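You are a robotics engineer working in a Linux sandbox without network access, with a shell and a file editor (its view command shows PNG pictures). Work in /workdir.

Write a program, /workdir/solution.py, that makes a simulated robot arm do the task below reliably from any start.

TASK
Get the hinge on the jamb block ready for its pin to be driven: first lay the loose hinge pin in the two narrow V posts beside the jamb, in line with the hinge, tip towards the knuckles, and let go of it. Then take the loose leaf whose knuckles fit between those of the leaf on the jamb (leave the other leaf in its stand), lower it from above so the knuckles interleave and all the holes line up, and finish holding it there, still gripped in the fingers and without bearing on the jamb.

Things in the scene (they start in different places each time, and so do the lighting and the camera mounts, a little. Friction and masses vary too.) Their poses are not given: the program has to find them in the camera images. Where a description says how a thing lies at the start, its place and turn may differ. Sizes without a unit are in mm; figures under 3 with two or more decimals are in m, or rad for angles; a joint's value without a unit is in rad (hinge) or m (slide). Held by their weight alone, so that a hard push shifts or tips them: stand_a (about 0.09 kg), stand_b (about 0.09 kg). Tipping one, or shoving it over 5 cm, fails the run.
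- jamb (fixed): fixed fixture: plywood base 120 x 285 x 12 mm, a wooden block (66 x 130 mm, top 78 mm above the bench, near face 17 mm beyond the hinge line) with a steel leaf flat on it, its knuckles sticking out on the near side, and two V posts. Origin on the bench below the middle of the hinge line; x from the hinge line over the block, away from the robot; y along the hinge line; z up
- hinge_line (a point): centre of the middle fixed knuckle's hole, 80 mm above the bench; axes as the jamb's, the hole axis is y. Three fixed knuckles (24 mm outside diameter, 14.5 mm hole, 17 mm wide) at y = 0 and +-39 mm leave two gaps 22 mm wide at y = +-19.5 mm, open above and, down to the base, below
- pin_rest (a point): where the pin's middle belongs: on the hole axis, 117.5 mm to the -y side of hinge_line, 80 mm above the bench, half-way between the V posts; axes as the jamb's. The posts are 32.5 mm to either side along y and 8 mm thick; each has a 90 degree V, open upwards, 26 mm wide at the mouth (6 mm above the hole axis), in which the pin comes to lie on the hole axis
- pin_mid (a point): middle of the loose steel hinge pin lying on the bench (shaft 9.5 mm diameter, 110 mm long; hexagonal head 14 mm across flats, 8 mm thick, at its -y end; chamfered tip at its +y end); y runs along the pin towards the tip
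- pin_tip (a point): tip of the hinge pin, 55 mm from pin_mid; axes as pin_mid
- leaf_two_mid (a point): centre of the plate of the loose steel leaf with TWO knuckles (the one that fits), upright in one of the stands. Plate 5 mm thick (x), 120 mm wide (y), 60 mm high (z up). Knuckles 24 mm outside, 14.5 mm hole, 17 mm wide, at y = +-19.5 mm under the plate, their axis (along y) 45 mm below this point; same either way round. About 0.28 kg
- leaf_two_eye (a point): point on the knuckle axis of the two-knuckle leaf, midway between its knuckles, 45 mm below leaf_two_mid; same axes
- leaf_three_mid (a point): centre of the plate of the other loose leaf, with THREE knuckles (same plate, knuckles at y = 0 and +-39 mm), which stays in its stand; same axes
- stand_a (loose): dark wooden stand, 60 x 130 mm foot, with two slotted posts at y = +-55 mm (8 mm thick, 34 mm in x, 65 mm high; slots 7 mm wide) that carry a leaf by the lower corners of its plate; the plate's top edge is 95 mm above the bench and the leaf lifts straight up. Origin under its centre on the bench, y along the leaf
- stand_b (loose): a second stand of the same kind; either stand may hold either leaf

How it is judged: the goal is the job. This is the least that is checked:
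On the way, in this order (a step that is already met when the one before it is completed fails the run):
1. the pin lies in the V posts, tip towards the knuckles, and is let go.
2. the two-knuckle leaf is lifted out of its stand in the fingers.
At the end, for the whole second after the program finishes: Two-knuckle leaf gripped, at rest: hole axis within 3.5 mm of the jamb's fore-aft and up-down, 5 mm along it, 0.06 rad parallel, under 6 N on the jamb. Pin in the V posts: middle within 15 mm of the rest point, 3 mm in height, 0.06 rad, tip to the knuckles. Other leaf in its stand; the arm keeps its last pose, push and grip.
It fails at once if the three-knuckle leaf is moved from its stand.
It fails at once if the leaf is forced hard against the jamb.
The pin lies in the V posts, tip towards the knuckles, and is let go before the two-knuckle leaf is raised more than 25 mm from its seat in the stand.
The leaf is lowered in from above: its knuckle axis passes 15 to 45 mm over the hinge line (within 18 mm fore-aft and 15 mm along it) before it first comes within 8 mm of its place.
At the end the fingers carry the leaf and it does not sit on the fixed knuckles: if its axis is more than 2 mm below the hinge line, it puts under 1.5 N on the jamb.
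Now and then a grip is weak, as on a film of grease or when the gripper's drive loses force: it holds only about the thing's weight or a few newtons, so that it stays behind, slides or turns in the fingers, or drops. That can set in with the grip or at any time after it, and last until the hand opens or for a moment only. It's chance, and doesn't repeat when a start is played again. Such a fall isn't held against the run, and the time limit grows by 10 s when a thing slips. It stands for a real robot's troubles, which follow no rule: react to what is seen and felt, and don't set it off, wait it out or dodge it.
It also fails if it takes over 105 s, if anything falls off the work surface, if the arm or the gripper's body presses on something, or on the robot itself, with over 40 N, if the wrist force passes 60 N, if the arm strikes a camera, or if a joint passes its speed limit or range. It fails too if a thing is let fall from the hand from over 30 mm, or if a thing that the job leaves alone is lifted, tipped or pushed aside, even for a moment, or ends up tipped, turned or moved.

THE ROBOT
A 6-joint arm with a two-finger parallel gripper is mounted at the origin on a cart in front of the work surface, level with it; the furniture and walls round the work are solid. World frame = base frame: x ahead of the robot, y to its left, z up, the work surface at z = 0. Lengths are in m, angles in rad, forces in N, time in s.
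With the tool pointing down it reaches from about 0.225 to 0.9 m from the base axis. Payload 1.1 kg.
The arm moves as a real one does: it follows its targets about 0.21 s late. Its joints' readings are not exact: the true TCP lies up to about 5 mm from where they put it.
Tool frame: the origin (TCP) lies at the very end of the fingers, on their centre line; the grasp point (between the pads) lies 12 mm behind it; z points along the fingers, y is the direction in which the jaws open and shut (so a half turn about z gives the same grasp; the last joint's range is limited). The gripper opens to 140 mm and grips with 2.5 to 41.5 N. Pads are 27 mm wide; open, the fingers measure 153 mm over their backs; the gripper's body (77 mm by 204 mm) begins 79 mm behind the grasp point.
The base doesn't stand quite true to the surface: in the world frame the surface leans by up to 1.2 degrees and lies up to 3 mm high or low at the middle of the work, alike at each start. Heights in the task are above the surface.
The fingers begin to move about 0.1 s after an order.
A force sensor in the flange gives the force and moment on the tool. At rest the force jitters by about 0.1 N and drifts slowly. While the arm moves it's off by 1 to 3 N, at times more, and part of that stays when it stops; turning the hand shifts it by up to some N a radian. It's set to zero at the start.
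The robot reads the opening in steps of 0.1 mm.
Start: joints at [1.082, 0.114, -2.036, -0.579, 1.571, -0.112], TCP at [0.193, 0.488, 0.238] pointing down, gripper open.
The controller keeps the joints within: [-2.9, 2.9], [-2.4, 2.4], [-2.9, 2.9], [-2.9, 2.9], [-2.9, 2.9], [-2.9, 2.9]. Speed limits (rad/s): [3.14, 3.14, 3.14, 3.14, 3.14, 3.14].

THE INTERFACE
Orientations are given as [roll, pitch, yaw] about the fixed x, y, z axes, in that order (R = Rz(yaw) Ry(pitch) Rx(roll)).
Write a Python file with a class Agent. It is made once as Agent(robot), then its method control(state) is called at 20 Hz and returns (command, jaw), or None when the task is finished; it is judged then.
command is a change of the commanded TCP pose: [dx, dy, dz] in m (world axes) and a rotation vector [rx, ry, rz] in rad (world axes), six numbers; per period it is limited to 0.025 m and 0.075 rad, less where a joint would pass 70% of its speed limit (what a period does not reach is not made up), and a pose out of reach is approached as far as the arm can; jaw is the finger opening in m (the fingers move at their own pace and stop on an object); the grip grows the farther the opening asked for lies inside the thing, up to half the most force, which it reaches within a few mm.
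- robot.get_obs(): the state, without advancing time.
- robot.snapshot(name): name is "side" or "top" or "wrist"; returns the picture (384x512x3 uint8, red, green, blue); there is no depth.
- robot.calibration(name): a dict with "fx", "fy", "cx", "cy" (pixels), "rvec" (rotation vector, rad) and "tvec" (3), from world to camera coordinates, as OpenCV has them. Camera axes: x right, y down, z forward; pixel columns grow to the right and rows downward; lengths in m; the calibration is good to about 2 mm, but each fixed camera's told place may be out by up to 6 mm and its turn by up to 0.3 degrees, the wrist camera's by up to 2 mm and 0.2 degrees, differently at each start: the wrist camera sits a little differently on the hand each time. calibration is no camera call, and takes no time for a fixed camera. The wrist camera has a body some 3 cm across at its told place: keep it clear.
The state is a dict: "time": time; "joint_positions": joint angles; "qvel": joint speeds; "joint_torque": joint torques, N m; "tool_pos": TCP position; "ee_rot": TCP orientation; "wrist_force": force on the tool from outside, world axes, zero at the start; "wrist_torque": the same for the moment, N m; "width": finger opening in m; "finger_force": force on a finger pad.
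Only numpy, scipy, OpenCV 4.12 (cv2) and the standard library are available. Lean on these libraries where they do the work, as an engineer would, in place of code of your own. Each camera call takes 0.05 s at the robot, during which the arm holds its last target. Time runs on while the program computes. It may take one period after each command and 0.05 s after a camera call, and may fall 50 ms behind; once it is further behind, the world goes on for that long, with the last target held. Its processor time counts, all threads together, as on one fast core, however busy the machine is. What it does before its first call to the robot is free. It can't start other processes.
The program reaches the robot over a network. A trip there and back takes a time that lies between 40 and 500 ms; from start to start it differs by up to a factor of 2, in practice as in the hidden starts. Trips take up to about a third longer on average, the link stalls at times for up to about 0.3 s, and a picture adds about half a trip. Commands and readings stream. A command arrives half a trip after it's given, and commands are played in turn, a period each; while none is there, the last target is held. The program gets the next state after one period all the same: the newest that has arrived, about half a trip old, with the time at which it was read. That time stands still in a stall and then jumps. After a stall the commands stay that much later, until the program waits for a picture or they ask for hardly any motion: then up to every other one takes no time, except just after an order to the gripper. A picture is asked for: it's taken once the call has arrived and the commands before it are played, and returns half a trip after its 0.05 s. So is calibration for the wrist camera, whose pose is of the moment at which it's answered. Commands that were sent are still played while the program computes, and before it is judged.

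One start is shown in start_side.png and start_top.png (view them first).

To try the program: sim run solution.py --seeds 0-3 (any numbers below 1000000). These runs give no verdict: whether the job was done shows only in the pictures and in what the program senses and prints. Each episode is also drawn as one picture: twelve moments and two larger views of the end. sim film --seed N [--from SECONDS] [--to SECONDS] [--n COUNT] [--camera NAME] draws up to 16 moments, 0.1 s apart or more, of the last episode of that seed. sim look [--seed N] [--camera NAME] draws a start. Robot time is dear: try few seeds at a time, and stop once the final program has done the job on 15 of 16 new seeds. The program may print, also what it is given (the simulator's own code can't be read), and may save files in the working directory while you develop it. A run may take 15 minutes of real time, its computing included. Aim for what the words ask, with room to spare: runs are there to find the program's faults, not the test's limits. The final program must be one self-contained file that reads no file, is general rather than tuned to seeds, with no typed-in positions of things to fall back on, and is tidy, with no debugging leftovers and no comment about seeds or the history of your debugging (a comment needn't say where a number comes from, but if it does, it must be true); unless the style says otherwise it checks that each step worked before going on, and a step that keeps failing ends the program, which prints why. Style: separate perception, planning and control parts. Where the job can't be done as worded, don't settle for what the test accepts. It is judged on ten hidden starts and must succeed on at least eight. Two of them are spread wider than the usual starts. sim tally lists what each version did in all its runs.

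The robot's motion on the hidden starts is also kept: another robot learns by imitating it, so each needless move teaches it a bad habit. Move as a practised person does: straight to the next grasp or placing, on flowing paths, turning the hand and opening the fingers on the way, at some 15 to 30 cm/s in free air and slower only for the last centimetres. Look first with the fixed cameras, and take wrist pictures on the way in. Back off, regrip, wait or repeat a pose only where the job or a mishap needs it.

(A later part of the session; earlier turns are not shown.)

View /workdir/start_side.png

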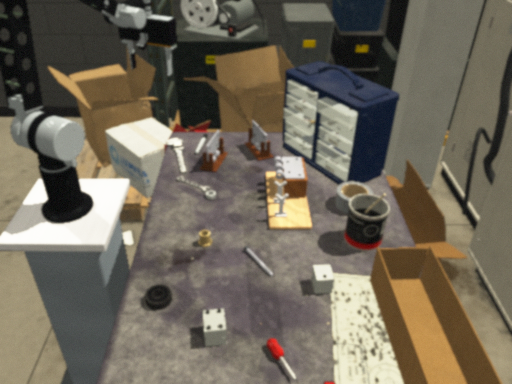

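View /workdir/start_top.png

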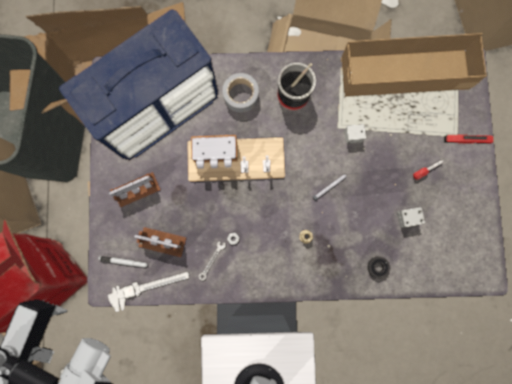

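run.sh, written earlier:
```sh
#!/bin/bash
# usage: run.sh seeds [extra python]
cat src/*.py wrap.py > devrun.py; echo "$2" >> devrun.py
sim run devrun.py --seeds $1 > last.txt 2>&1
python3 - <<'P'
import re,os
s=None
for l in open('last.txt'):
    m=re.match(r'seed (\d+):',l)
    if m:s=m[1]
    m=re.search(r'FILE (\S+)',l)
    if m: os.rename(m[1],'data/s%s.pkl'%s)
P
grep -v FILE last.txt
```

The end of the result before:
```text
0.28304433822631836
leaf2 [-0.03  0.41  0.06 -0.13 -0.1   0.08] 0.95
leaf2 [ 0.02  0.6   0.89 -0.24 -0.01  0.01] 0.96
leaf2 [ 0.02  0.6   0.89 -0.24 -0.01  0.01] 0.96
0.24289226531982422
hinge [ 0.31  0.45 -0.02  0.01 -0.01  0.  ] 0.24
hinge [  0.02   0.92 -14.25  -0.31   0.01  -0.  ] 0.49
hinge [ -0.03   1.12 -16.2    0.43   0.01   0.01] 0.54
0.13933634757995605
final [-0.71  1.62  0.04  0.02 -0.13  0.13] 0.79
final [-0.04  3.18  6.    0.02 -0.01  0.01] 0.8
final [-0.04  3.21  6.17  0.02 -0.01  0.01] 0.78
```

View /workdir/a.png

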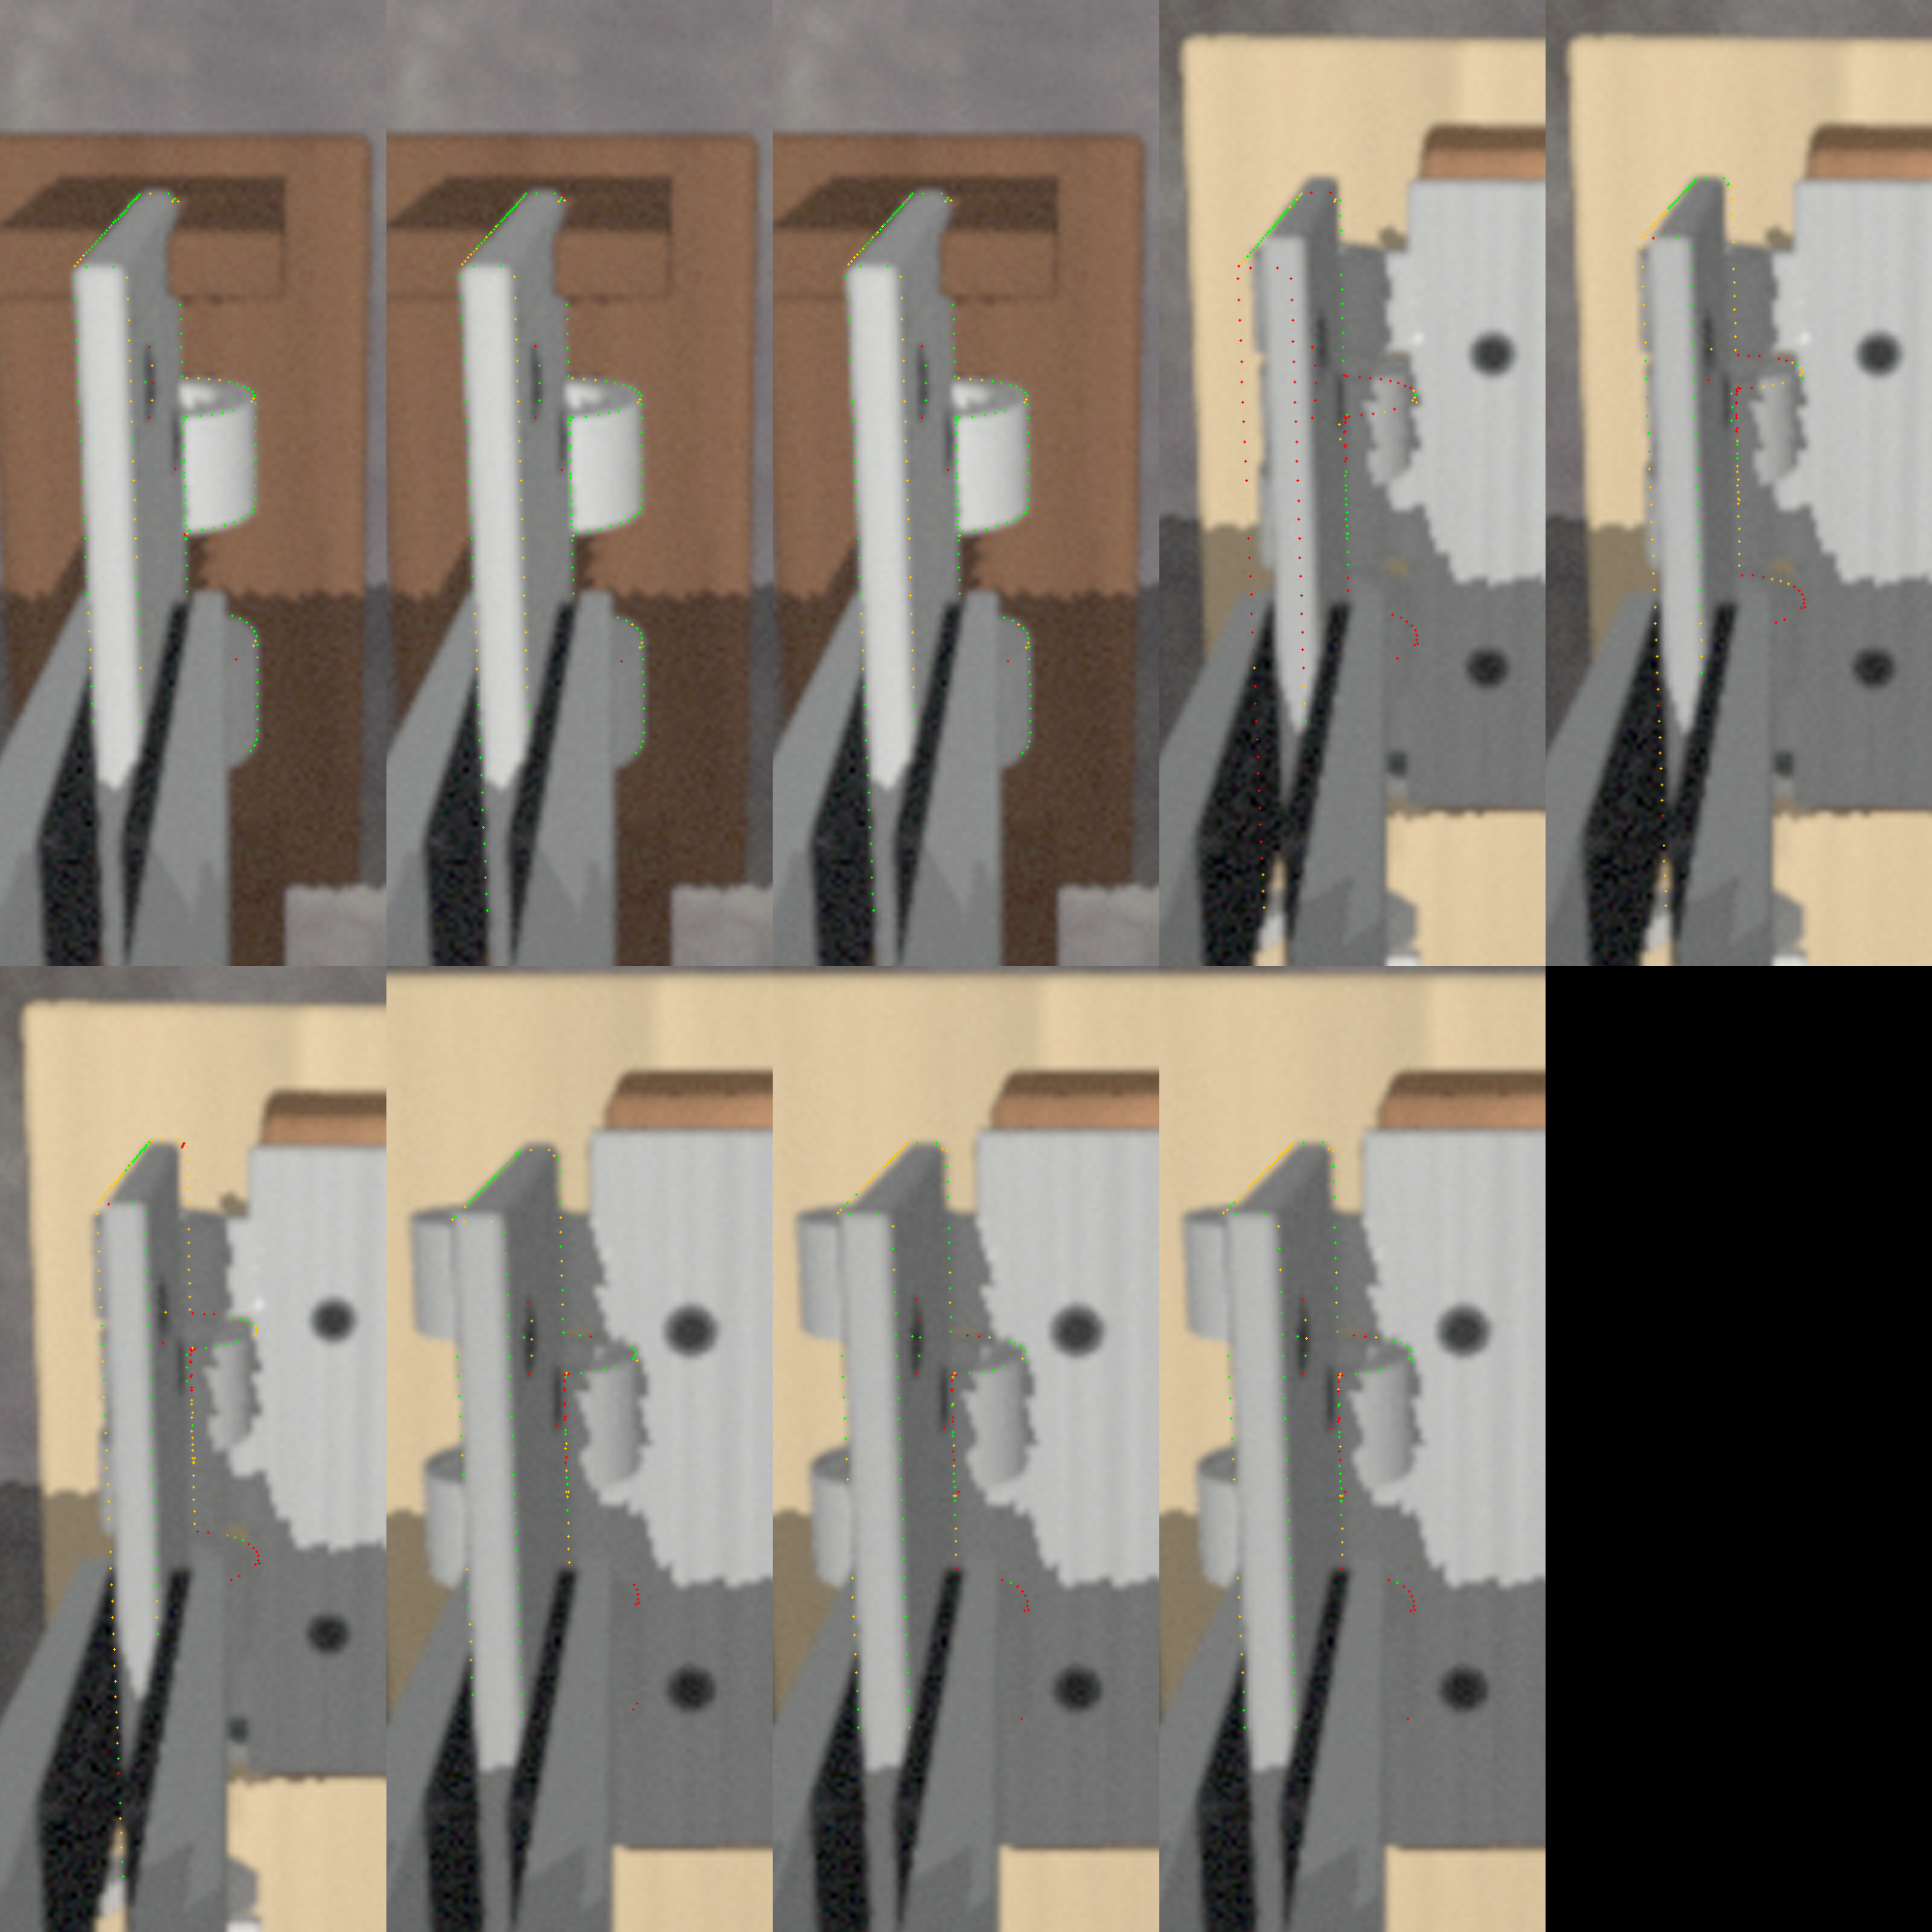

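```bash
cd /workdir; python3 - <<'E'
s=open('src/1_models.py').read()
s=s.replace("parts = [(box((-2.5, 2.5), (-59.7, 59.7), (-29.9, 29.7)), STEEL)]","parts = [(np.r_[box((-2.5, 2.5), (-59.7, 59.7), (-29.9,)), box((-2.25, 2.25), (-59.7, 59.7), (29.7,))], STEEL)]")
open('src/1_models.py','w').write(s)
s=open('src/4_wrist.py').read()
s=s[:s.index("def measure_held(")]+'''def measure_held(view, held, others, slides):
    """Where a gripped body is now, and whether it has slipped; it can only slide and turn between the pads.

    The camera sees it nearly edge-on, so small changes of depth and turn are taken for noise."""
    others = [*others, *view.hand]
    in_pad_plane = (0.1 * MM, 0.01, max(1.5 * MM, abs(slides).max() / 3), 0.1, 0.001, 0.001)
    found, support = refine(view, held, others, held.pose, in_pad_plane)
    if support < 0.75:
        for turn in (-0.45, 0, 0.45):
            turned = held.at(view.tool @ frame((0, 0, -0.01), (0, turn, 0)) @ inv(view.tool @ frame((0, 0, -0.01))) @ held.pose)
            turned = search(view, turned, others, grid(0, span(0.015, 0.001), slides, span(0.24, 0.03)))
            rival, rival_support = refine(view, turned, others, turned.pose, in_pad_plane)
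            if rival_support > support + 0.05:
                found, support = rival, rival_support
    _, along, up, turn, _, _ = twist(inv(held.pose) @ found.pose)
    if abs(along) > 2.5 * MM or abs(up) > 3 * MM or abs(turn) > 0.035:
        return found, True
    return refine(view, held, others, held.pose, (0.4 * MM, 1 * MM, 0.3 * MM, 0.003, 0.003, 0.003), (2.5, 1.5))[0], False


'''
open('src/4_wrist.py','w').write(s)
s=open('src/5_plan.py').read()
s=s.replace("FAST, BRISK, SLOW = 0.28, 0.16, 0.05    # m/s","FAST, BRISK, SLOW = 0.28, 0.16, 0.05    # m/s\nGENTLE, CREEP = 0.03, 0.006             # m/s, between the knuckles and when feeling for them")
s=s.replace('''def transfer(start, goal, height=CRUISE_HEIGHT):
    """Legs that rise to a safe height, cross over and come down on the goal."""
    return [(at_height(start, height), BRISK), (at_height(goal, height), FAST), (goal, BRISK)]


def approach(goal, last=0.012):
    """Legs that come straight down on the goal, slowly at the end."""
    return [(raised(goal, last), BRISK), (goal, SLOW)]
''','''def lift_off(start):
    """A leg that leaves a support slowly, so that the arm does not swerve as it starts."""
    return [(raised(start, 8 * MM), SLOW)]


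def transfer(start, goal, height=CRUISE_HEIGHT):
    """Legs that rise to a safe height, cross over and ease down on the goal."""
    over = at_height(raised(goal, 5 * MM), height)
    if norm(goal[:2, 3] - start[:2, 3]) < 0.02:
        return [(at_height(start, goal[2, 3]), BRISK), (goal, BRISK)]
    return [(at_height(start, height), BRISK), (over, FAST), (raised(goal, 5 * MM), BRISK), (goal, SLOW)]


def approach(goal, last=0.012, speed=SLOW):
    """Legs that line the hand up over the goal and come straight down on it, slowly at the end."""
    return [(raised(goal, last), BRISK), (goal, speed)]
''')
s=s.replace("PIN_GRIP = frame((0, -6 * MM, -3.5 * MM)) @ FINGERS_DOWN","PIN_GRIP = frame((0, -7 * MM, -3.8 * MM)) @ FINGERS_DOWN     # at the balance point, fingertips clear of the bench")
s=s.replace("LEAF_GRIP = frame((0, 0, -8 * MM)) @ FINGERS_DOWN","LEAF_GRIP = frame((0, 0, -10 * MM)) @ FINGERS_DOWN          # 40 mm of the plate between the pads")
s+='''def pin_grasp(tool, pin, jamb, opening):
    """The hand pose for gripping the pin the way round the hand is now, moved along the pin if the jamb is in the way."""
    grips = (PIN_GRIP, PIN_GRIP @ HALF_TURN)
    grip = min(grips, key=lambda grip: norm(twist(inv(tool) @ pin.pose @ grip)[3:]))
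    fingers = fingers_model(opening)
    for shift in (0, -8, 10, 20):
        grasp = pin.pose @ frame((0, shift * MM, 0)) @ frame(rotvec=-twist(PIN_ON_BENCH)[3:]) @ grip
        hand = Body(fingers, grasp)
        if min(hand.gap(jamb), jamb.gap(hand)) > 0.5 * MM:
            return grasp
    raise Mishap("the pin lies too close to the jamb for the fingers")


def hand_for(place, in_hand):
    """The hand pose that brings a thing, held at the pose `in_hand` in the tool frame, to its place."""
    return place @ inv(in_hand)


def leaf_place(jamb, height=0.0):
    """The leaf's pose with its knuckle axis this far above the hinge line."""
    return raised(jamb.pose @ HINGE_LINE @ inv(LEAF_EYE), height)


'''
open('src/5_plan.py','w').write(s)
E
cat > src/6_ctl.py <<'E'
# ======================================================================================================
# Control: the arm
# ======================================================================================================

class Arm:
    """The arm's target and its latest state. Generator methods yield one (command, jaw) per period."""

    def __init__(self, robot):
        self.robot = robot
        self.lens = robot.calibration("wrist")
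        self.state = robot.get_obs()
        self.target, self.jaw = self.pose, self.state["width"]
        self.mount = inv(self.pose) @ inv(frame(self.lens["tvec"], self.lens["rvec"]))

    @property
    def pose(self):
        return from_euler(self.state["tool_pos"], self.state["ee_rot"])

    @property
    def force(self):
        return np.array(self.state["wrist_force"])

    @property
    def holding(self):
        return self.jaw == 0 and self.state["width"] > 3 * MM

    def step(self, pose):
        command = np.r_[pose[:3, 3] - self.target[:3, 3], twist(pose @ inv(self.target))[3:]]
        self.target = pose
        return command, self.jaw

    def hold(self, periods):
        for _ in range(periods):
            yield self.step(self.target)

    def move(self, legs, jaw=None):
        """Follow the legs; once under way, take the fingers to the opening `jaw`."""
        for count, pose in enumerate(smooth_path(self.target, legs)):
            if jaw is not None and count == SMOOTHING + 4:
                self.jaw = jaw
            yield self.step(pose)
        self.jaw = self.jaw if jaw is None else jaw

    def carry(self, legs, name):
        """Follow the legs with a thing in the fingers, and come to a stop if it is lost."""
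        path = smooth_path(self.target, legs)
        for count, pose in enumerate(path):
            if not self.holding:
                for ahead in (0, 1, 1, 2, 2):
                    yield self.step(path[min(count + ahead, len(path) - 1)])
                raise Mishap(f"the {name} slipped out of the fingers")
            yield self.step(pose)

    def lower(self, legs, limit=4.5, linger=3):
        """Follow the legs, but ease off at once if the wrist force changes by `limit`. Returns whether it did."""
        at_rest, path = self.force, smooth_path(self.target, legs)
        for pose in path + path[-1:] * linger:
            if norm(self.force - at_rest) > limit:
                touched_at = self.pose
                while self.target[2, 3] < touched_at[2, 3]:
                    yield self.step(raised(self.target, min(0.02, touched_at[2, 3] + MM - self.target[2, 3])))
                return True
            yield self.step(pose)
        return False

    def grip(self, thickness, name):
        """Close the fingers and wait until they are felt to press on something of that thickness."""
        self.jaw = 0.0
        for _ in range(40):
            yield self.step(self.target)
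            if self.state["finger_force"] > 8 and abs(self.state["width"] - thickness) < 1.5 * MM:
                return
        raise Mishap(f"the fingers got no firm grip on the {name}")

    def release(self, opening):
        self.jaw = opening
        yield from self.hold(4)

    def overhead_view(self):
        lens = self.robot.calibration("top")
        return View(self.robot.snapshot("top"), lens, inv(frame(lens["tvec"], lens["rvec"])))

    def wrist_view(self, settle=6):
        """Let the arm catch up with its target and take a wrist picture. Later moves count from there."""
        yield from self.hold(settle)
        picture = self.robot.snapshot("wrist")
        self.state = self.robot.get_obs()
        self.target = self.pose
        return WristView(picture, self.lens, self.mount, self.pose, self.state["width"])


# ======================================================================================================
# Control: the job
# ======================================================================================================

TRIES = 4
LOOK_OPENING, GRASP_OPENING = 0.06, 0.024
LOOK_HEIGHT = 0.065     # above a grasp
AIM_HEIGHT = 0.8 * MM   # of the knuckle axis over the hinge line: the middle of what is free of contact
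SEATED = -3 * MM        # the same when the plate sits on the fixed knuckles


class Job:
    """The steps of the job and what is known of the scene."""

    def __init__(self, arm):
        self.arm = arm
        self.jamb = self.stands = self.pin = None
        self.mount_known = False

    def run(self):
        try:
            self.survey()
            yield from self.persist(self.pin_step)
            yield from self.persist(self.leaf_step)
            print("Done: the pin lies in the posts and the leaf is held in line with the hinge.")
        except Mishap as mishap:
            print(f"Stopped: {mishap}.")

    def persist(self, step):
        for tries_left in reversed(range(TRIES)):
            try:
                return (yield from step())
            except Mishap as mishap:
                if not tries_left:
                    raise
                print(f"Trying again: {mishap}.")

    def survey(self):
        view = self.arm.overhead_view()
        self.jamb, self.stands = find_jamb(view), find_stands(view)
        self.pin = find_pin(view, self.stands)

    def look(self):
        """A wrist view; the first one also shows how the camera sits on the hand."""
        view = yield from self.arm.wrist_view()
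        if not self.mount_known:
            self.arm.mount, self.mount_known = calibrate_mount(view), True
            view.pose = view.tool @ self.arm.mount
        return view

    # ---- The pin ----

    def pin_step(self):
        """Lay the pin, and check it from above once the arm is out of the way, over the leaf."""
        if self.pin is not None:
            in_hand = yield from self.pick_pin()
            yield from self.lay_pin(in_hand)
        yield from self.go_over_stand()
        view = self.arm.overhead_view()
        if not pin_lies_in_posts(view, self.jamb):
            self.pin = find_pin(view, self.stands)
            raise Mishap("the pin is not in the posts")

    def pick_pin(self):
        arm, pin, self.pin = self.arm, self.pin, None
        over = raised(pin.pose @ choose_pin_grip(arm.target, pin, self.jamb), LOOK_HEIGHT)
        if arm.jaw == 0:
            yield from arm.release(GRASP_OPENING)
        yield from arm.move(transfer(arm.target, over), LOOK_OPENING)
        self.pin = pin = measure_pin((yield from self.look()), pin, self.jamb)
        arm.jaw = GRASP_OPENING
        yield from arm.lower(approach(pin_grasp(arm.target, pin, self.jamb, GRASP_OPENING)))
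        yield from arm.grip(PIN_THICKNESS, "pin")
        return inv(arm.target) @ pin.pose

    def lay_pin(self, in_hand):
        arm, start = self.arm, self.arm.target
        over = raised(hand_for(self.jamb.pose @ PIN_REST, in_hand), 0.035)
        try:
            yield from arm.carry(lift_off(start) + transfer(start, over, 0.12), "pin")
        except Mishap:
            if arm.pose[2, 3] > start[2, 3] + 0.03:
                self.pin = None
            raise
        self.pin = None
        view = yield from self.look()
        if not arm.holding:
            raise Mishap("the pin slipped out of the fingers")
        pin = Body(PIN, view.tool @ in_hand)
        self.jamb = measure_jamb(view, self.jamb, pin, 0.018)
        pin, _ = measure_held(view, pin, [self.jamb], np.zeros(1))
        place = raised(self.jamb.pose @ PIN_REST, 2 * MM)
        yield from arm.lower(approach(hand_for(place, inv(view.tool) @ pin.pose)))
        yield from arm.release(GRASP_OPENING)

    # ---- The leaf ----

    def go_over_stand(self):
        arm = self.arm
        over = raised(self.stands[0].pose @ LEAF_SEAT @ LEAF_GRIP, LOOK_HEIGHT)
        if norm(over[:3, 3] - arm.target[:3, 3]) > 5 * MM:
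            yield from arm.move(transfer(arm.target, over), LOOK_OPENING)

    def leaf_step(self):
        in_hand = yield from self.pick_leaf()
        in_hand = yield from self.insert_leaf(in_hand)
        yield from self.true_up(in_hand)

    def pick_leaf(self):
        arm = self.arm
        if arm.jaw == 0:
            yield from arm.release(GRASP_OPENING)
        yield from self.go_over_stand()
        view = yield from self.look()
        stand, leaf = measure_leaf_in_stand(view, self.stands[0])
        if leaf is None:
            raise Mishap("the leaf is not in its stand")
        self.stands[0] = stand
        if two_knuckle_evidence(view, leaf.pose, [stand, *view.hand]) < 0:
            self.stands.reverse()
            raise Mishap("this is the leaf with three knuckles")
        arm.jaw = GRASP_OPENING
        if (yield from arm.lower(approach(leaf.pose @ LEAF_GRIP))):
            raise Mishap("the fingers met something on the way to the leaf")
        yield from arm.grip(PLATE_THICKNESS, "leaf")
        return inv(LEAF_GRIP)

    def insert_leaf(self, in_hand):
        """Carry the leaf high enough to clear everything should it slide, look, and lower it between the knuckles."""
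        arm, start = self.arm, self.arm.target
        over = hand_for(leaf_place(self.jamb, 0.062) @ frame((-0.03, 0, 0)), in_hand)
        yield from arm.carry(lift_off(start) + transfer(start, over, start[2, 3] + 0.135), "leaf")
        in_hand, slipped = yield from self.look_at_hinge(in_hand, 0.006)
        lined_up = [(hand_for(leaf_place(self.jamb, 0.04), in_hand), BRISK / 2)]
        yield from arm.lower(lined_up + approach(hand_for(leaf_place(self.jamb, AIM_HEIGHT), in_hand), 0.025, GENTLE))
        return in_hand

    def look_at_hinge(self, in_hand, doubt):
        view = yield from self.look()
        if not self.arm.holding:
            raise Mishap("the leaf slipped out of the fingers")
        leaf = Body(LEAF_TWO, view.tool @ in_hand)
        self.jamb = measure_jamb(view, self.jamb, leaf, doubt)
        leaf, slipped = measure_held(view, leaf, [self.jamb], np.arange(-0.036, 0.005, 0.003))
        return inv(view.tool) @ leaf.pose, slipped

    def true_up(self, in_hand):
        in_hand, slipped = yield from self.look_at_hinge(in_hand, 0)


class Agent:
    def __init__(self, robot):
        self.arm = Arm(robot)
        self.commands = Job(self.arm).run()

    def control(self, state):
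        self.arm.state = state
        return next(self.commands, None)
E
cat > wrap.py <<'E'

# ---- dev recorder
import pickle as _pk, time as _tm
np.set_printoptions(precision=2,suppress=True,linewidth=200)
REC=dict(pics=[],log=[],notes=[]);PROBE=0;SUP=[]
def show(T):
    return np.r_[T[:3,3]*1e3,np.degrees(Rotation.from_matrix(T[:3,:3]).as_euler('xyz'))]
def note(name,view=None,quiet=(),**k):
    print('%.1f'%REC['now'],name,*['%s=%s'%(a,show(b.pose) if isinstance(b,Body) else np.round(b,2)) for a,b in k.items() if a not in quiet and b is not None],'q',np.round(SUP[-4:],2));SUP.clear()
    REC['notes'].append(dict(name=name,pic=len(REC['pics'])-1,cam=None if view is None else view.pose,tool=getattr(view,'tool',None),**{a:(b.pose if isinstance(b,Body) else b) for a,b in k.items() if b is not None}))
def _hook(name,after):
    f=globals()[name]
    def g(*a,**k):
        r=f(*a,**k);after(r,*a,**k);return r
    globals()[name]=g
_hook('refine',lambda r,*a,**k:SUP.append(r[1]))
_hook('find_pin',lambda r,v,st:note('top',v,pin=r,stand=st[0],head=head_evidence(v,r.pose)))
_hook('measure_pin',lambda r,v,p,j:note('pin',v,pin=r,d=show(inv(p.pose)@r.pose)[[0,1,5]],head=head_evidence(v,r.pose),mount=show(inv(v.tool)@v.pose)[:3]))
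_hook('pin_lies_in_posts',lambda r,v,j:note('check',v,ok=int(r)))
_hook('measure_leaf_in_stand',lambda r,v,s,*a:note('leaf',v,stand=r[0],leaf=r[1],quiet=('leaf',),rel=None if r[1] is None else show(inv(r[0].pose)@r[1].pose)))
def _held(r,v,h,o,*a):
    j=o[0];P=h.model is PIN
    note('posts' if P else 'hinge',v,jamb=j,**{'pin' if P else 'leaf':r[0]},prior=h,quiet=('pin','leaf','prior'),slip=int(r[1]),d=show(inv(h.pose)@r[0].pose)[:4],err=show(inv(j.pose@PIN_REST if P else leaf_place(j)@LEAF_EYE)@r[0].pose@(np.eye(4) if P else LEAF_EYE)),Fz=REC['pics'][-1]['obs']['wrist_force'][2])
_hook('measure_held',_held)
class _Rob:
    def __init__(s,r): s.r=r
    def get_obs(s): return s.r.get_obs()
    def calibration(s,n):
        c=s.r.calibration(n);REC[n]=c;return c
    def snapshot(s,n):
        im=s.r.snapshot(n);o=s.r.get_obs();REC['now']=o['time']
        REC['pics'].append(dict(cam=n,im=im,obs=o));return im
def _probe(arm):
    yield from arm.hold(3)
    f0=arm.force[2];z0=arm.pose[2,3];out=[]
    for k in range(70):
        yield arm.step(raised(arm.target,-.0002));yield from arm.hold(1)
        if arm.force[2]-f0>1.5: break
    print('probe: contact after %.1f mm'%((z0-arm.pose[2,3])*1e3))
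_A=Agent
class Agent(_A):
    def __init__(s,r):
        REC['now']=0;super().__init__(_Rob(r))
        if PROBE: s.commands=itertools.chain(s.commands,_probe(s.arm))
    def control(s,st):
        REC['now']=st['time']
        try: c=super().control(st)
        except Exception:
            import traceback;print(traceback.format_exc());c=None
        REC['log'].append((st,s.arm.target.copy(),s.arm.jaw))
        if c is None:
            f='data/r_%d.pkl'%(_tm.time()*1e5);_pk.dump(REC,open(f,'wb'));print('FILE',f)
        return c
E
cp data/s0.pkl data/sslip0.pkl; ./run.sh 0-3 PROBE=1
```

```text
seed 0: ran (28.81 s, 1.18 s of it while the program computed)
  peaks (forces smoothed over 0.04 s; joint_speed as a share of its limit): {'wrist_N': 6.05, 'joint_speed': 0.36}
  printed:
    0.6 top pin=[ 462.52 -231.66    5.91   -1.26    0.01  176.16] stand=[487.6  397.22   0.     0.     0.    30.26] head=0.26 q [0.8  0.78 0.79 0.9 ]
    5.6 pin pin=[ 456.7  -233.8     2.92   -1.26    0.02  176.45] d=[5.66 2.6  0.28] head=0.32 mount=[  83.02   18.42 -172.83] q [0.85 0.89 0.89]
    12.2 posts jamb=[623.77 -24.72  -1.57   0.61   0.38 -13.51] slip=0 d=[-0.08  0.36  0.   -0.01] err=[ 4.03  4.03 37.45 -0.61 -0.41 -0.84] Fz=-0.86 q [0.71 0.76 0.64 0.79]
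    17.0 check ok=1 q [0.78 0.85]
    17.8 leaf stand=[481.95 390.72   2.65   0.06  -0.01  30.97] rel=[ 0.03 -0.3  65.03  0.01 -0.3  -0.07] q [0.78 0.88]
    23.5 hinge jamb=[624.6  -25.84  -1.62   0.74   0.61 -13.71] slip=0 d=[ 0.3   1.24 -0.15  0.19] err=[-31.89   3.94  62.38   0.08  -0.18   0.28] Fz=-3.07 q [0.86 0.84 0.85]
    26.5 hinge jamb=[624.58 -25.65  -1.05   0.65   0.36 -13.63] slip=0 d=[-0.02 -0.14 -0.04  0.03] err=[ 0.77 -1.19 -0.04  0.1   0.25 -0.08] Fz=-1.07 q [0.9  0.89 0.89]
    Done: the pin lies in the posts and the leaf is held in line with the hinge.
    probe: contact after 0.0 mm
seed 1: ran (27.97 s, 1.0 s of it while the program computed)
  peaks (forces smoothed over 0.04 s; joint_speed as a share of its limit): {'wrist_N': 5.86, 'joint_speed': 0.29}
  printed:
    0.6 top pin=[ 543.77 -367.62    5.93   -1.26    0.02    5.38] stand=[638.82 175.29  -0.01   0.    -0.     2.77] head=0.23 q [0.9  0.88 0.89 0.91]
    6.2 pin pin=[ 544.38 -379.45   -1.35   -1.26    0.03    5.93] d=[ -0.5  -11.68   0.55] head=0.43 mount=[  82.7    20.42 -173.  ] q [0.82 0.95 0.95]
    11.2 posts jamb=[614.58 -59.41  -2.14   0.62  -0.1   13.04] slip=1 d=[-0.03 -0.04  0.78  2.65] err=[-0.35 10.21 38.57  2.08  0.13 -0.33] Fz=-0.63 q [0.93 0.77]
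    15.3 check ok=1 q [0.8 0.9]
    16.1 leaf stand=[641.41 163.13   1.     0.01   0.03   3.53] rel=[ 0.09  0.01 64.95  0.04  0.07 -0.01] q [0.89 0.92]
    21.3 hinge jamb=[614.37 -60.07  -2.39   0.81   0.21  12.98] slip=0 d=[ 0.05 -0.26 -0.09  0.19] err=[-30.11   1.79  62.1   -0.01  -0.33   0.15] Fz=-2.81 q [0.91 0.78 0.76]
    24.2 hinge jamb=[614.53 -59.76  -1.17   0.74   0.15  13.11] slip=0 d=[-0.01 -0.16 -0.01  0.1 ] err=[-0.24 -0.65 -0.52  0.17  0.04 -0.12] Fz=-2.67 q [0.95 0.87 0.87]
    Done: the pin lies in the posts and the leaf is held in line with the hinge.
    probe: contact after 2.4 mm
seed 2: stopped at 12.57 s: the arm or the gripper's body pressed on something with over 40 N (gripper body/arm wrist3 on parts_organizer_c41) (12.57 s, 0.64 s of it while the program computed)
  peaks (forces smoothed over 0.04 s; joint_speed as a share of its limit): {'wrist_N': 44.09, 'joint_speed': 0.28}
  printed:
    0.9 top pin=[ 423.5  -291.83    5.97   -1.26    0.02   59.33] stand=[605.13 378.72   0.     0.    -0.    -8.32] head=0.35 q [0.9  0.88 0.91 0.9 ]
    6.2 pin pin=[ 415.36 -294.42    2.09   -1.26    0.02   59.28] d=[-6.37  5.77 -0.06] head=0.56 mount=[  83.26   18.93 -173.57] q [0.85 0.86 0.86]
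    Trying again: the pin slipped out of the fingers.
seed 3: ran (29.93 s, 1.09 s of it while the program computed)
  peaks (forces smoothed over 0.04 s; joint_speed as a share of its limit): {'wrist_N': 5.96, 'joint_speed': 0.48}
  printed:
    0.7 top pin=[ 475.51 -375.48    5.88   -1.26   -0.02   71.2 ] stand=[643.64 185.77   0.     0.     0.    -1.98] head=0.2 q [0.84 0.88 0.89 0.9 ]
    6.2 pin pin=[ 471.55 -370.15    1.2    -1.27   -0.02   71.21] d=[3.76 5.57 0.02] head=0.38 mount=[  81.89   19.   -172.64] q [0.86 0.94 0.94]
    11.4 posts jamb=[557.86 -71.83  -1.47   0.85   0.25   2.46] slip=0 d=[-0.06 -0.25 -0.02  0.05] err=[ 2.24 -3.41 37.99 -0.76 -0.26 -0.1 ] Fz=-1.02 q [0.9  0.87 0.9 ]
    16.9 check ok=1 q [0.78 0.9 ]
    17.8 leaf stand=[641.15 186.11   0.61   0.07   0.03  -1.46] rel=[ 0.21 -0.07 64.98  0.05 -0.07 -0.24] q [0.87 0.87]
    23.0 hinge jamb=[557.97 -73.25  -2.61   0.81   0.34   2.49] slip=0 d=[-0.11  0.14 -0.01  0.05] err=[-30.51   2.75  63.21   0.09  -0.1   -0.04] Fz=-3.03 q [0.91 0.83 0.83]
    26.0 hinge jamb=[558.38 -73.07  -1.97   0.76   0.19   2.48] slip=0 d=[-0.01 -0.34 -0.01  0.1 ] err=[-0.32 -0.79  0.03  0.15  0.13 -0.01] Fz=-3.12 q [0.92 0.82 0.83]
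    Done: the pin lies in the posts and the leaf is held in line with the hinge.
    probe: contact after 2.8 mm
seed 0 drawn, picture: /workdir/pics/film_10_0.png
seed 1 drawn, picture: /workdir/pics/film_10_1.png
seed 2 drawn, picture: /workdir/pics/film_10_2.png
seed 3 drawn, picture: /workdir/pics/film_10_3.png
4 run
```

View /workdir/pics/film_10_2.png

```bash
cd /workdir; python3 lg.py 0 23 29 2; ls data; python3 ov.py 0,3 hinge 4
```

View /workdir/a.png

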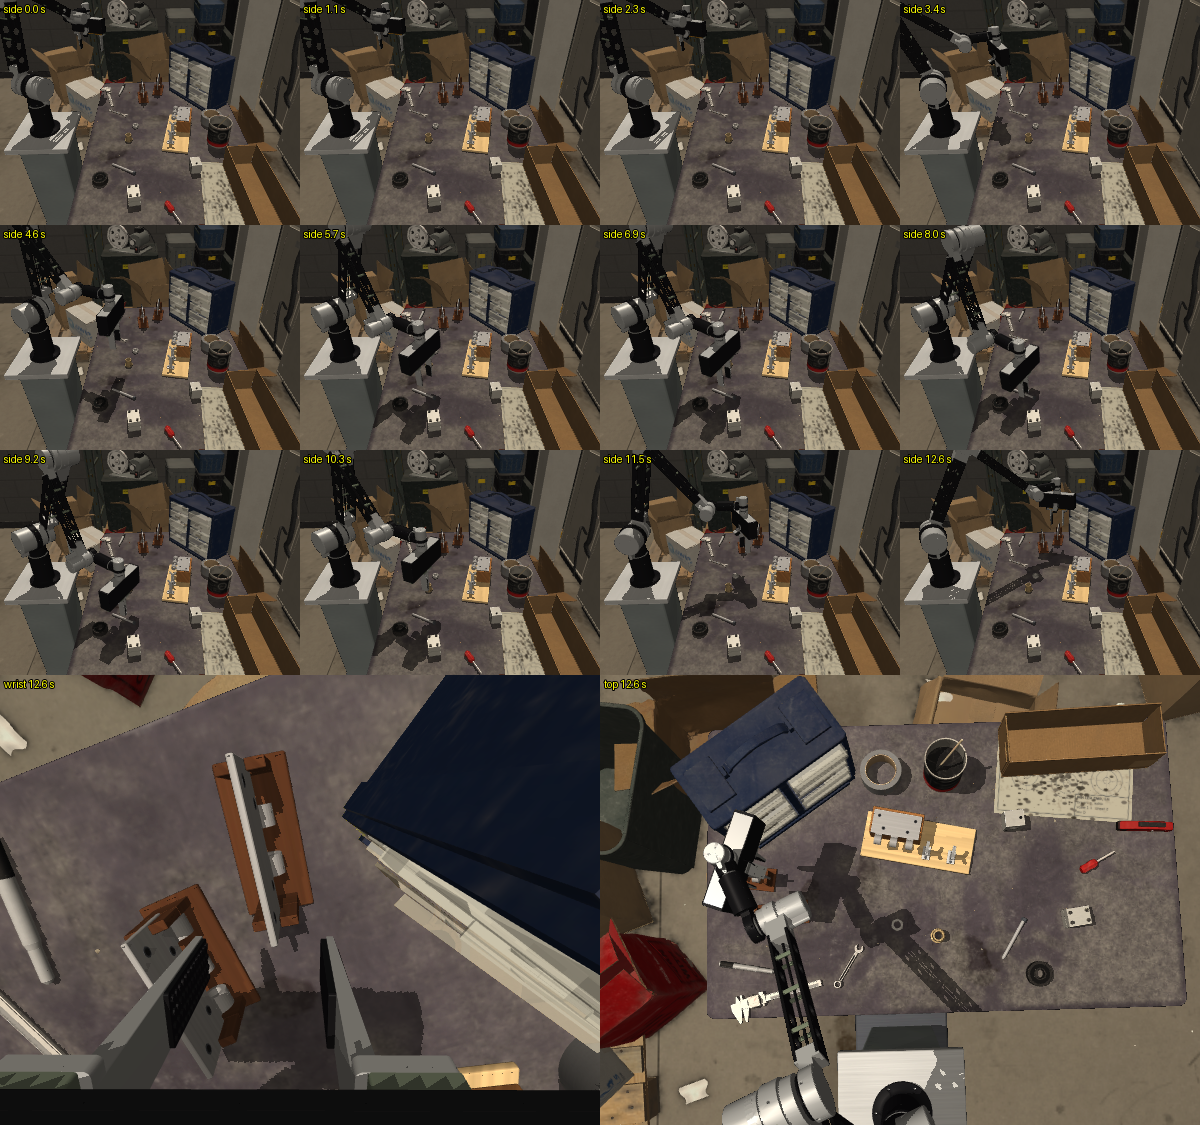

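```text
[0.63, 5.59, 12.24, 16.98, 17.83, 23.48, 26.47]
23.67 [595.47 -18.43 176.01] [595.24 -18.75 176.01] F [-1.86  0.4  -3.23] [ 0.01  0.07 -0.  ] w 4.9/0.0 ff 20.7
23.77 [597.37 -19.1  174.56] [595.25 -18.89 175.92] F [-1.7   0.41 -3.05] [-0.    0.04 -0.  ] w 4.9/0.0 ff 20.7
23.85 [601.59 -20.58 171.33] [595.26 -18.97 175.87] F [-1.56  0.47 -3.18] [0.   0.06 0.  ] w 4.9/0.0 ff 20.7
23.95 [607.38 -22.61 166.89] [595.26 -19.02 175.84] F [-1.47  0.45 -3.25] [-0.    0.05  0.01] w 4.9/0.0 ff 20.7
24.06 [613.48 -24.75 162.17] [595.27 -19.08 175.73] F [-1.63  0.38 -3.45] [-0.    0.05 -0.  ] w 4.9/0.0 ff 20.7
24.06 [619.09 -26.72 156.62] [595.27 -19.08 175.73] F [-1.63  0.38 -3.45] [-0.    0.05 -0.  ] w 4.9/0.0 ff 20.7
24.06 [622.98 -28.09 149.17] [595.27 -19.08 175.73] F [-1.63  0.38 -3.45] [-0.    0.05 -0.  ] w 4.9/0.0 ff 20.7
24.32 [624.6  -28.65 141.46] [599.32 -20.57 171.74] F [-1.59 -0.02 -1.96] [-0.01  0.06  0.01] w 4.9/0.0 ff 20.7
24.43 [624.85 -28.74 135.94] [602.03 -21.56 169.46] F [-1.57 -0.02 -2.61] [-0.02  0.03  0.01] w 4.9/0.0 ff 20.7
24.50 [624.85 -28.74 132.54] [603.01 -21.95 168.58] F [-2.38  0.32 -3.29] [ 0.01  0.07 -0.  ] w 4.9/0.0 ff 20.7
24.66 [624.85 -28.74 129.54] [607.91 -23.49 166.3 ] F [-2.27  1.18 -2.38] [ 0.04  0.08 -0.01] w 4.9/0.0 ff 20.7
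24.74 [624.85 -28.74 126.54] [612.   -24.92 162.95] F [-2.68 -0.01 -2.95] [0.   0.08 0.02] w 4.9/0.0 ff 20.7
24.87 [624.85 -28.74 123.54] [618.08 -27.13 155.83] F [-1.75  0.51 -3.13] [0.01 0.04 0.01] w 4.9/0.0 ff 20.7
24.96 [624.85 -28.74 120.54] [621.25 -28.3  149.33] F [-1.4   0.59 -3.21] [-0.01  0.02  0.  ] w 4.9/0.0 ff 20.7
25.05 [624.85 -28.74 117.68] [622.99 -28.96 142.87] F [-1.54  0.32 -3.6 ] [ 0.01  0.05 -0.  ] w 4.9/0.0 ff 20.7
25.15 [624.85 -28.74 115.54] [624.63 -29.37 137.96] F [-1.39  0.21 -3.27] [-0.    0.02 -0.  ] w 4.9/0.0 ff 20.7
25.27 [624.85 -28.74 114.52] [625.23 -29.51 133.6 ] F [-1.38 -0.38 -3.15] [0.01 0.04 0.01] w 4.9/0.0 ff 20.7
25.35 [624.85 -28.74 114.31] [625.13 -29.5  130.68] F [-2.02  0.47 -3.09] [0.01 0.05 0.01] w 4.9/0.0 ff 20.7
25.44 [624.85 -28.74 114.31] [625.03 -29.51 127.65] F [-1.27  0.55 -3.14] [-0.    0.04  0.01] w 4.9/0.0 ff 20.7
25.52 [624.85 -28.74 114.31] [624.97 -29.49 124.97] F [-1.41  0.26 -2.84] [ 0.02  0.04 -0.  ] w 4.9/0.0 ff 20.7
25.62 [624.85 -28.74 114.31] [624.89 -29.51 121.82] F [-1.52  0.05 -2.68] [ 0.01  0.03 -0.01] w 4.9/0.0 ff 20.7
25.71 [624.85 -28.74 114.31] [624.84 -29.5  119.32] F [-1.91  0.39 -2.5 ] [0.01 0.06 0.02] w 4.9/0.0 ff 20.7
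25.78 [624.85 -28.74 114.31] [624.77 -29.5  117.32] F [-1.44  0.68 -2.45] [0.   0.05 0.01] w 4.9/0.0 ff 20.7
26.58 [625.05 -29.58 114.05] [625.05 -29.57 114.04] F [-1.91  0.33 -0.77] [-0.03  0.14  0.01] w 4.9/0.0 ff 20.8
26.68 [625.05 -29.58 113.85] [625.05 -29.57 114.02] F [-1.86  0.37 -0.52] [-0.05  0.14 -0.01] w 4.9/0.0 ff 20.7
26.79 [625.05 -29.58 113.65] [625.05 -29.57 114.02] F [-1.86  0.36 -0.36] [-0.04  0.13 -0.02] w 4.9/0.0 ff 20.8
26.90 [625.05 -29.58 113.45] [625.07 -29.57 114.02] F [-1.93  0.12  0.16] [-0.05  0.17 -0.  ] w 4.9/0.0 ff 20.8
26.92 [625.05 -29.58 113.25] [625.06 -29.58 114.01] F [-1.79  0.28  0.09] [-0.04  0.15 -0.02] w 4.9/0.0 ff 20.8
26.92 [625.05 -29.58 113.05] [625.06 -29.58 114.01] F [-1.79  0.28  0.09] [-0.04  0.15 -0.02] w 4.9/0.0 ff 20.8
27.16 [625.05 -29.58 113.05] [625.07 -29.57 113.99] F [-1.89  0.51  1.19] [-0.03  0.17 -0.03] w 4.9/0.0 ff 20.8
M.pkl
g_1799221164059.pkl
g_1799221164226.pkl
g_1799221164309.pkl
g_1799221164569.pkl
s0.pkl
s1.pkl
s3.pkl
scout.pkl
sslip0.pkl
```

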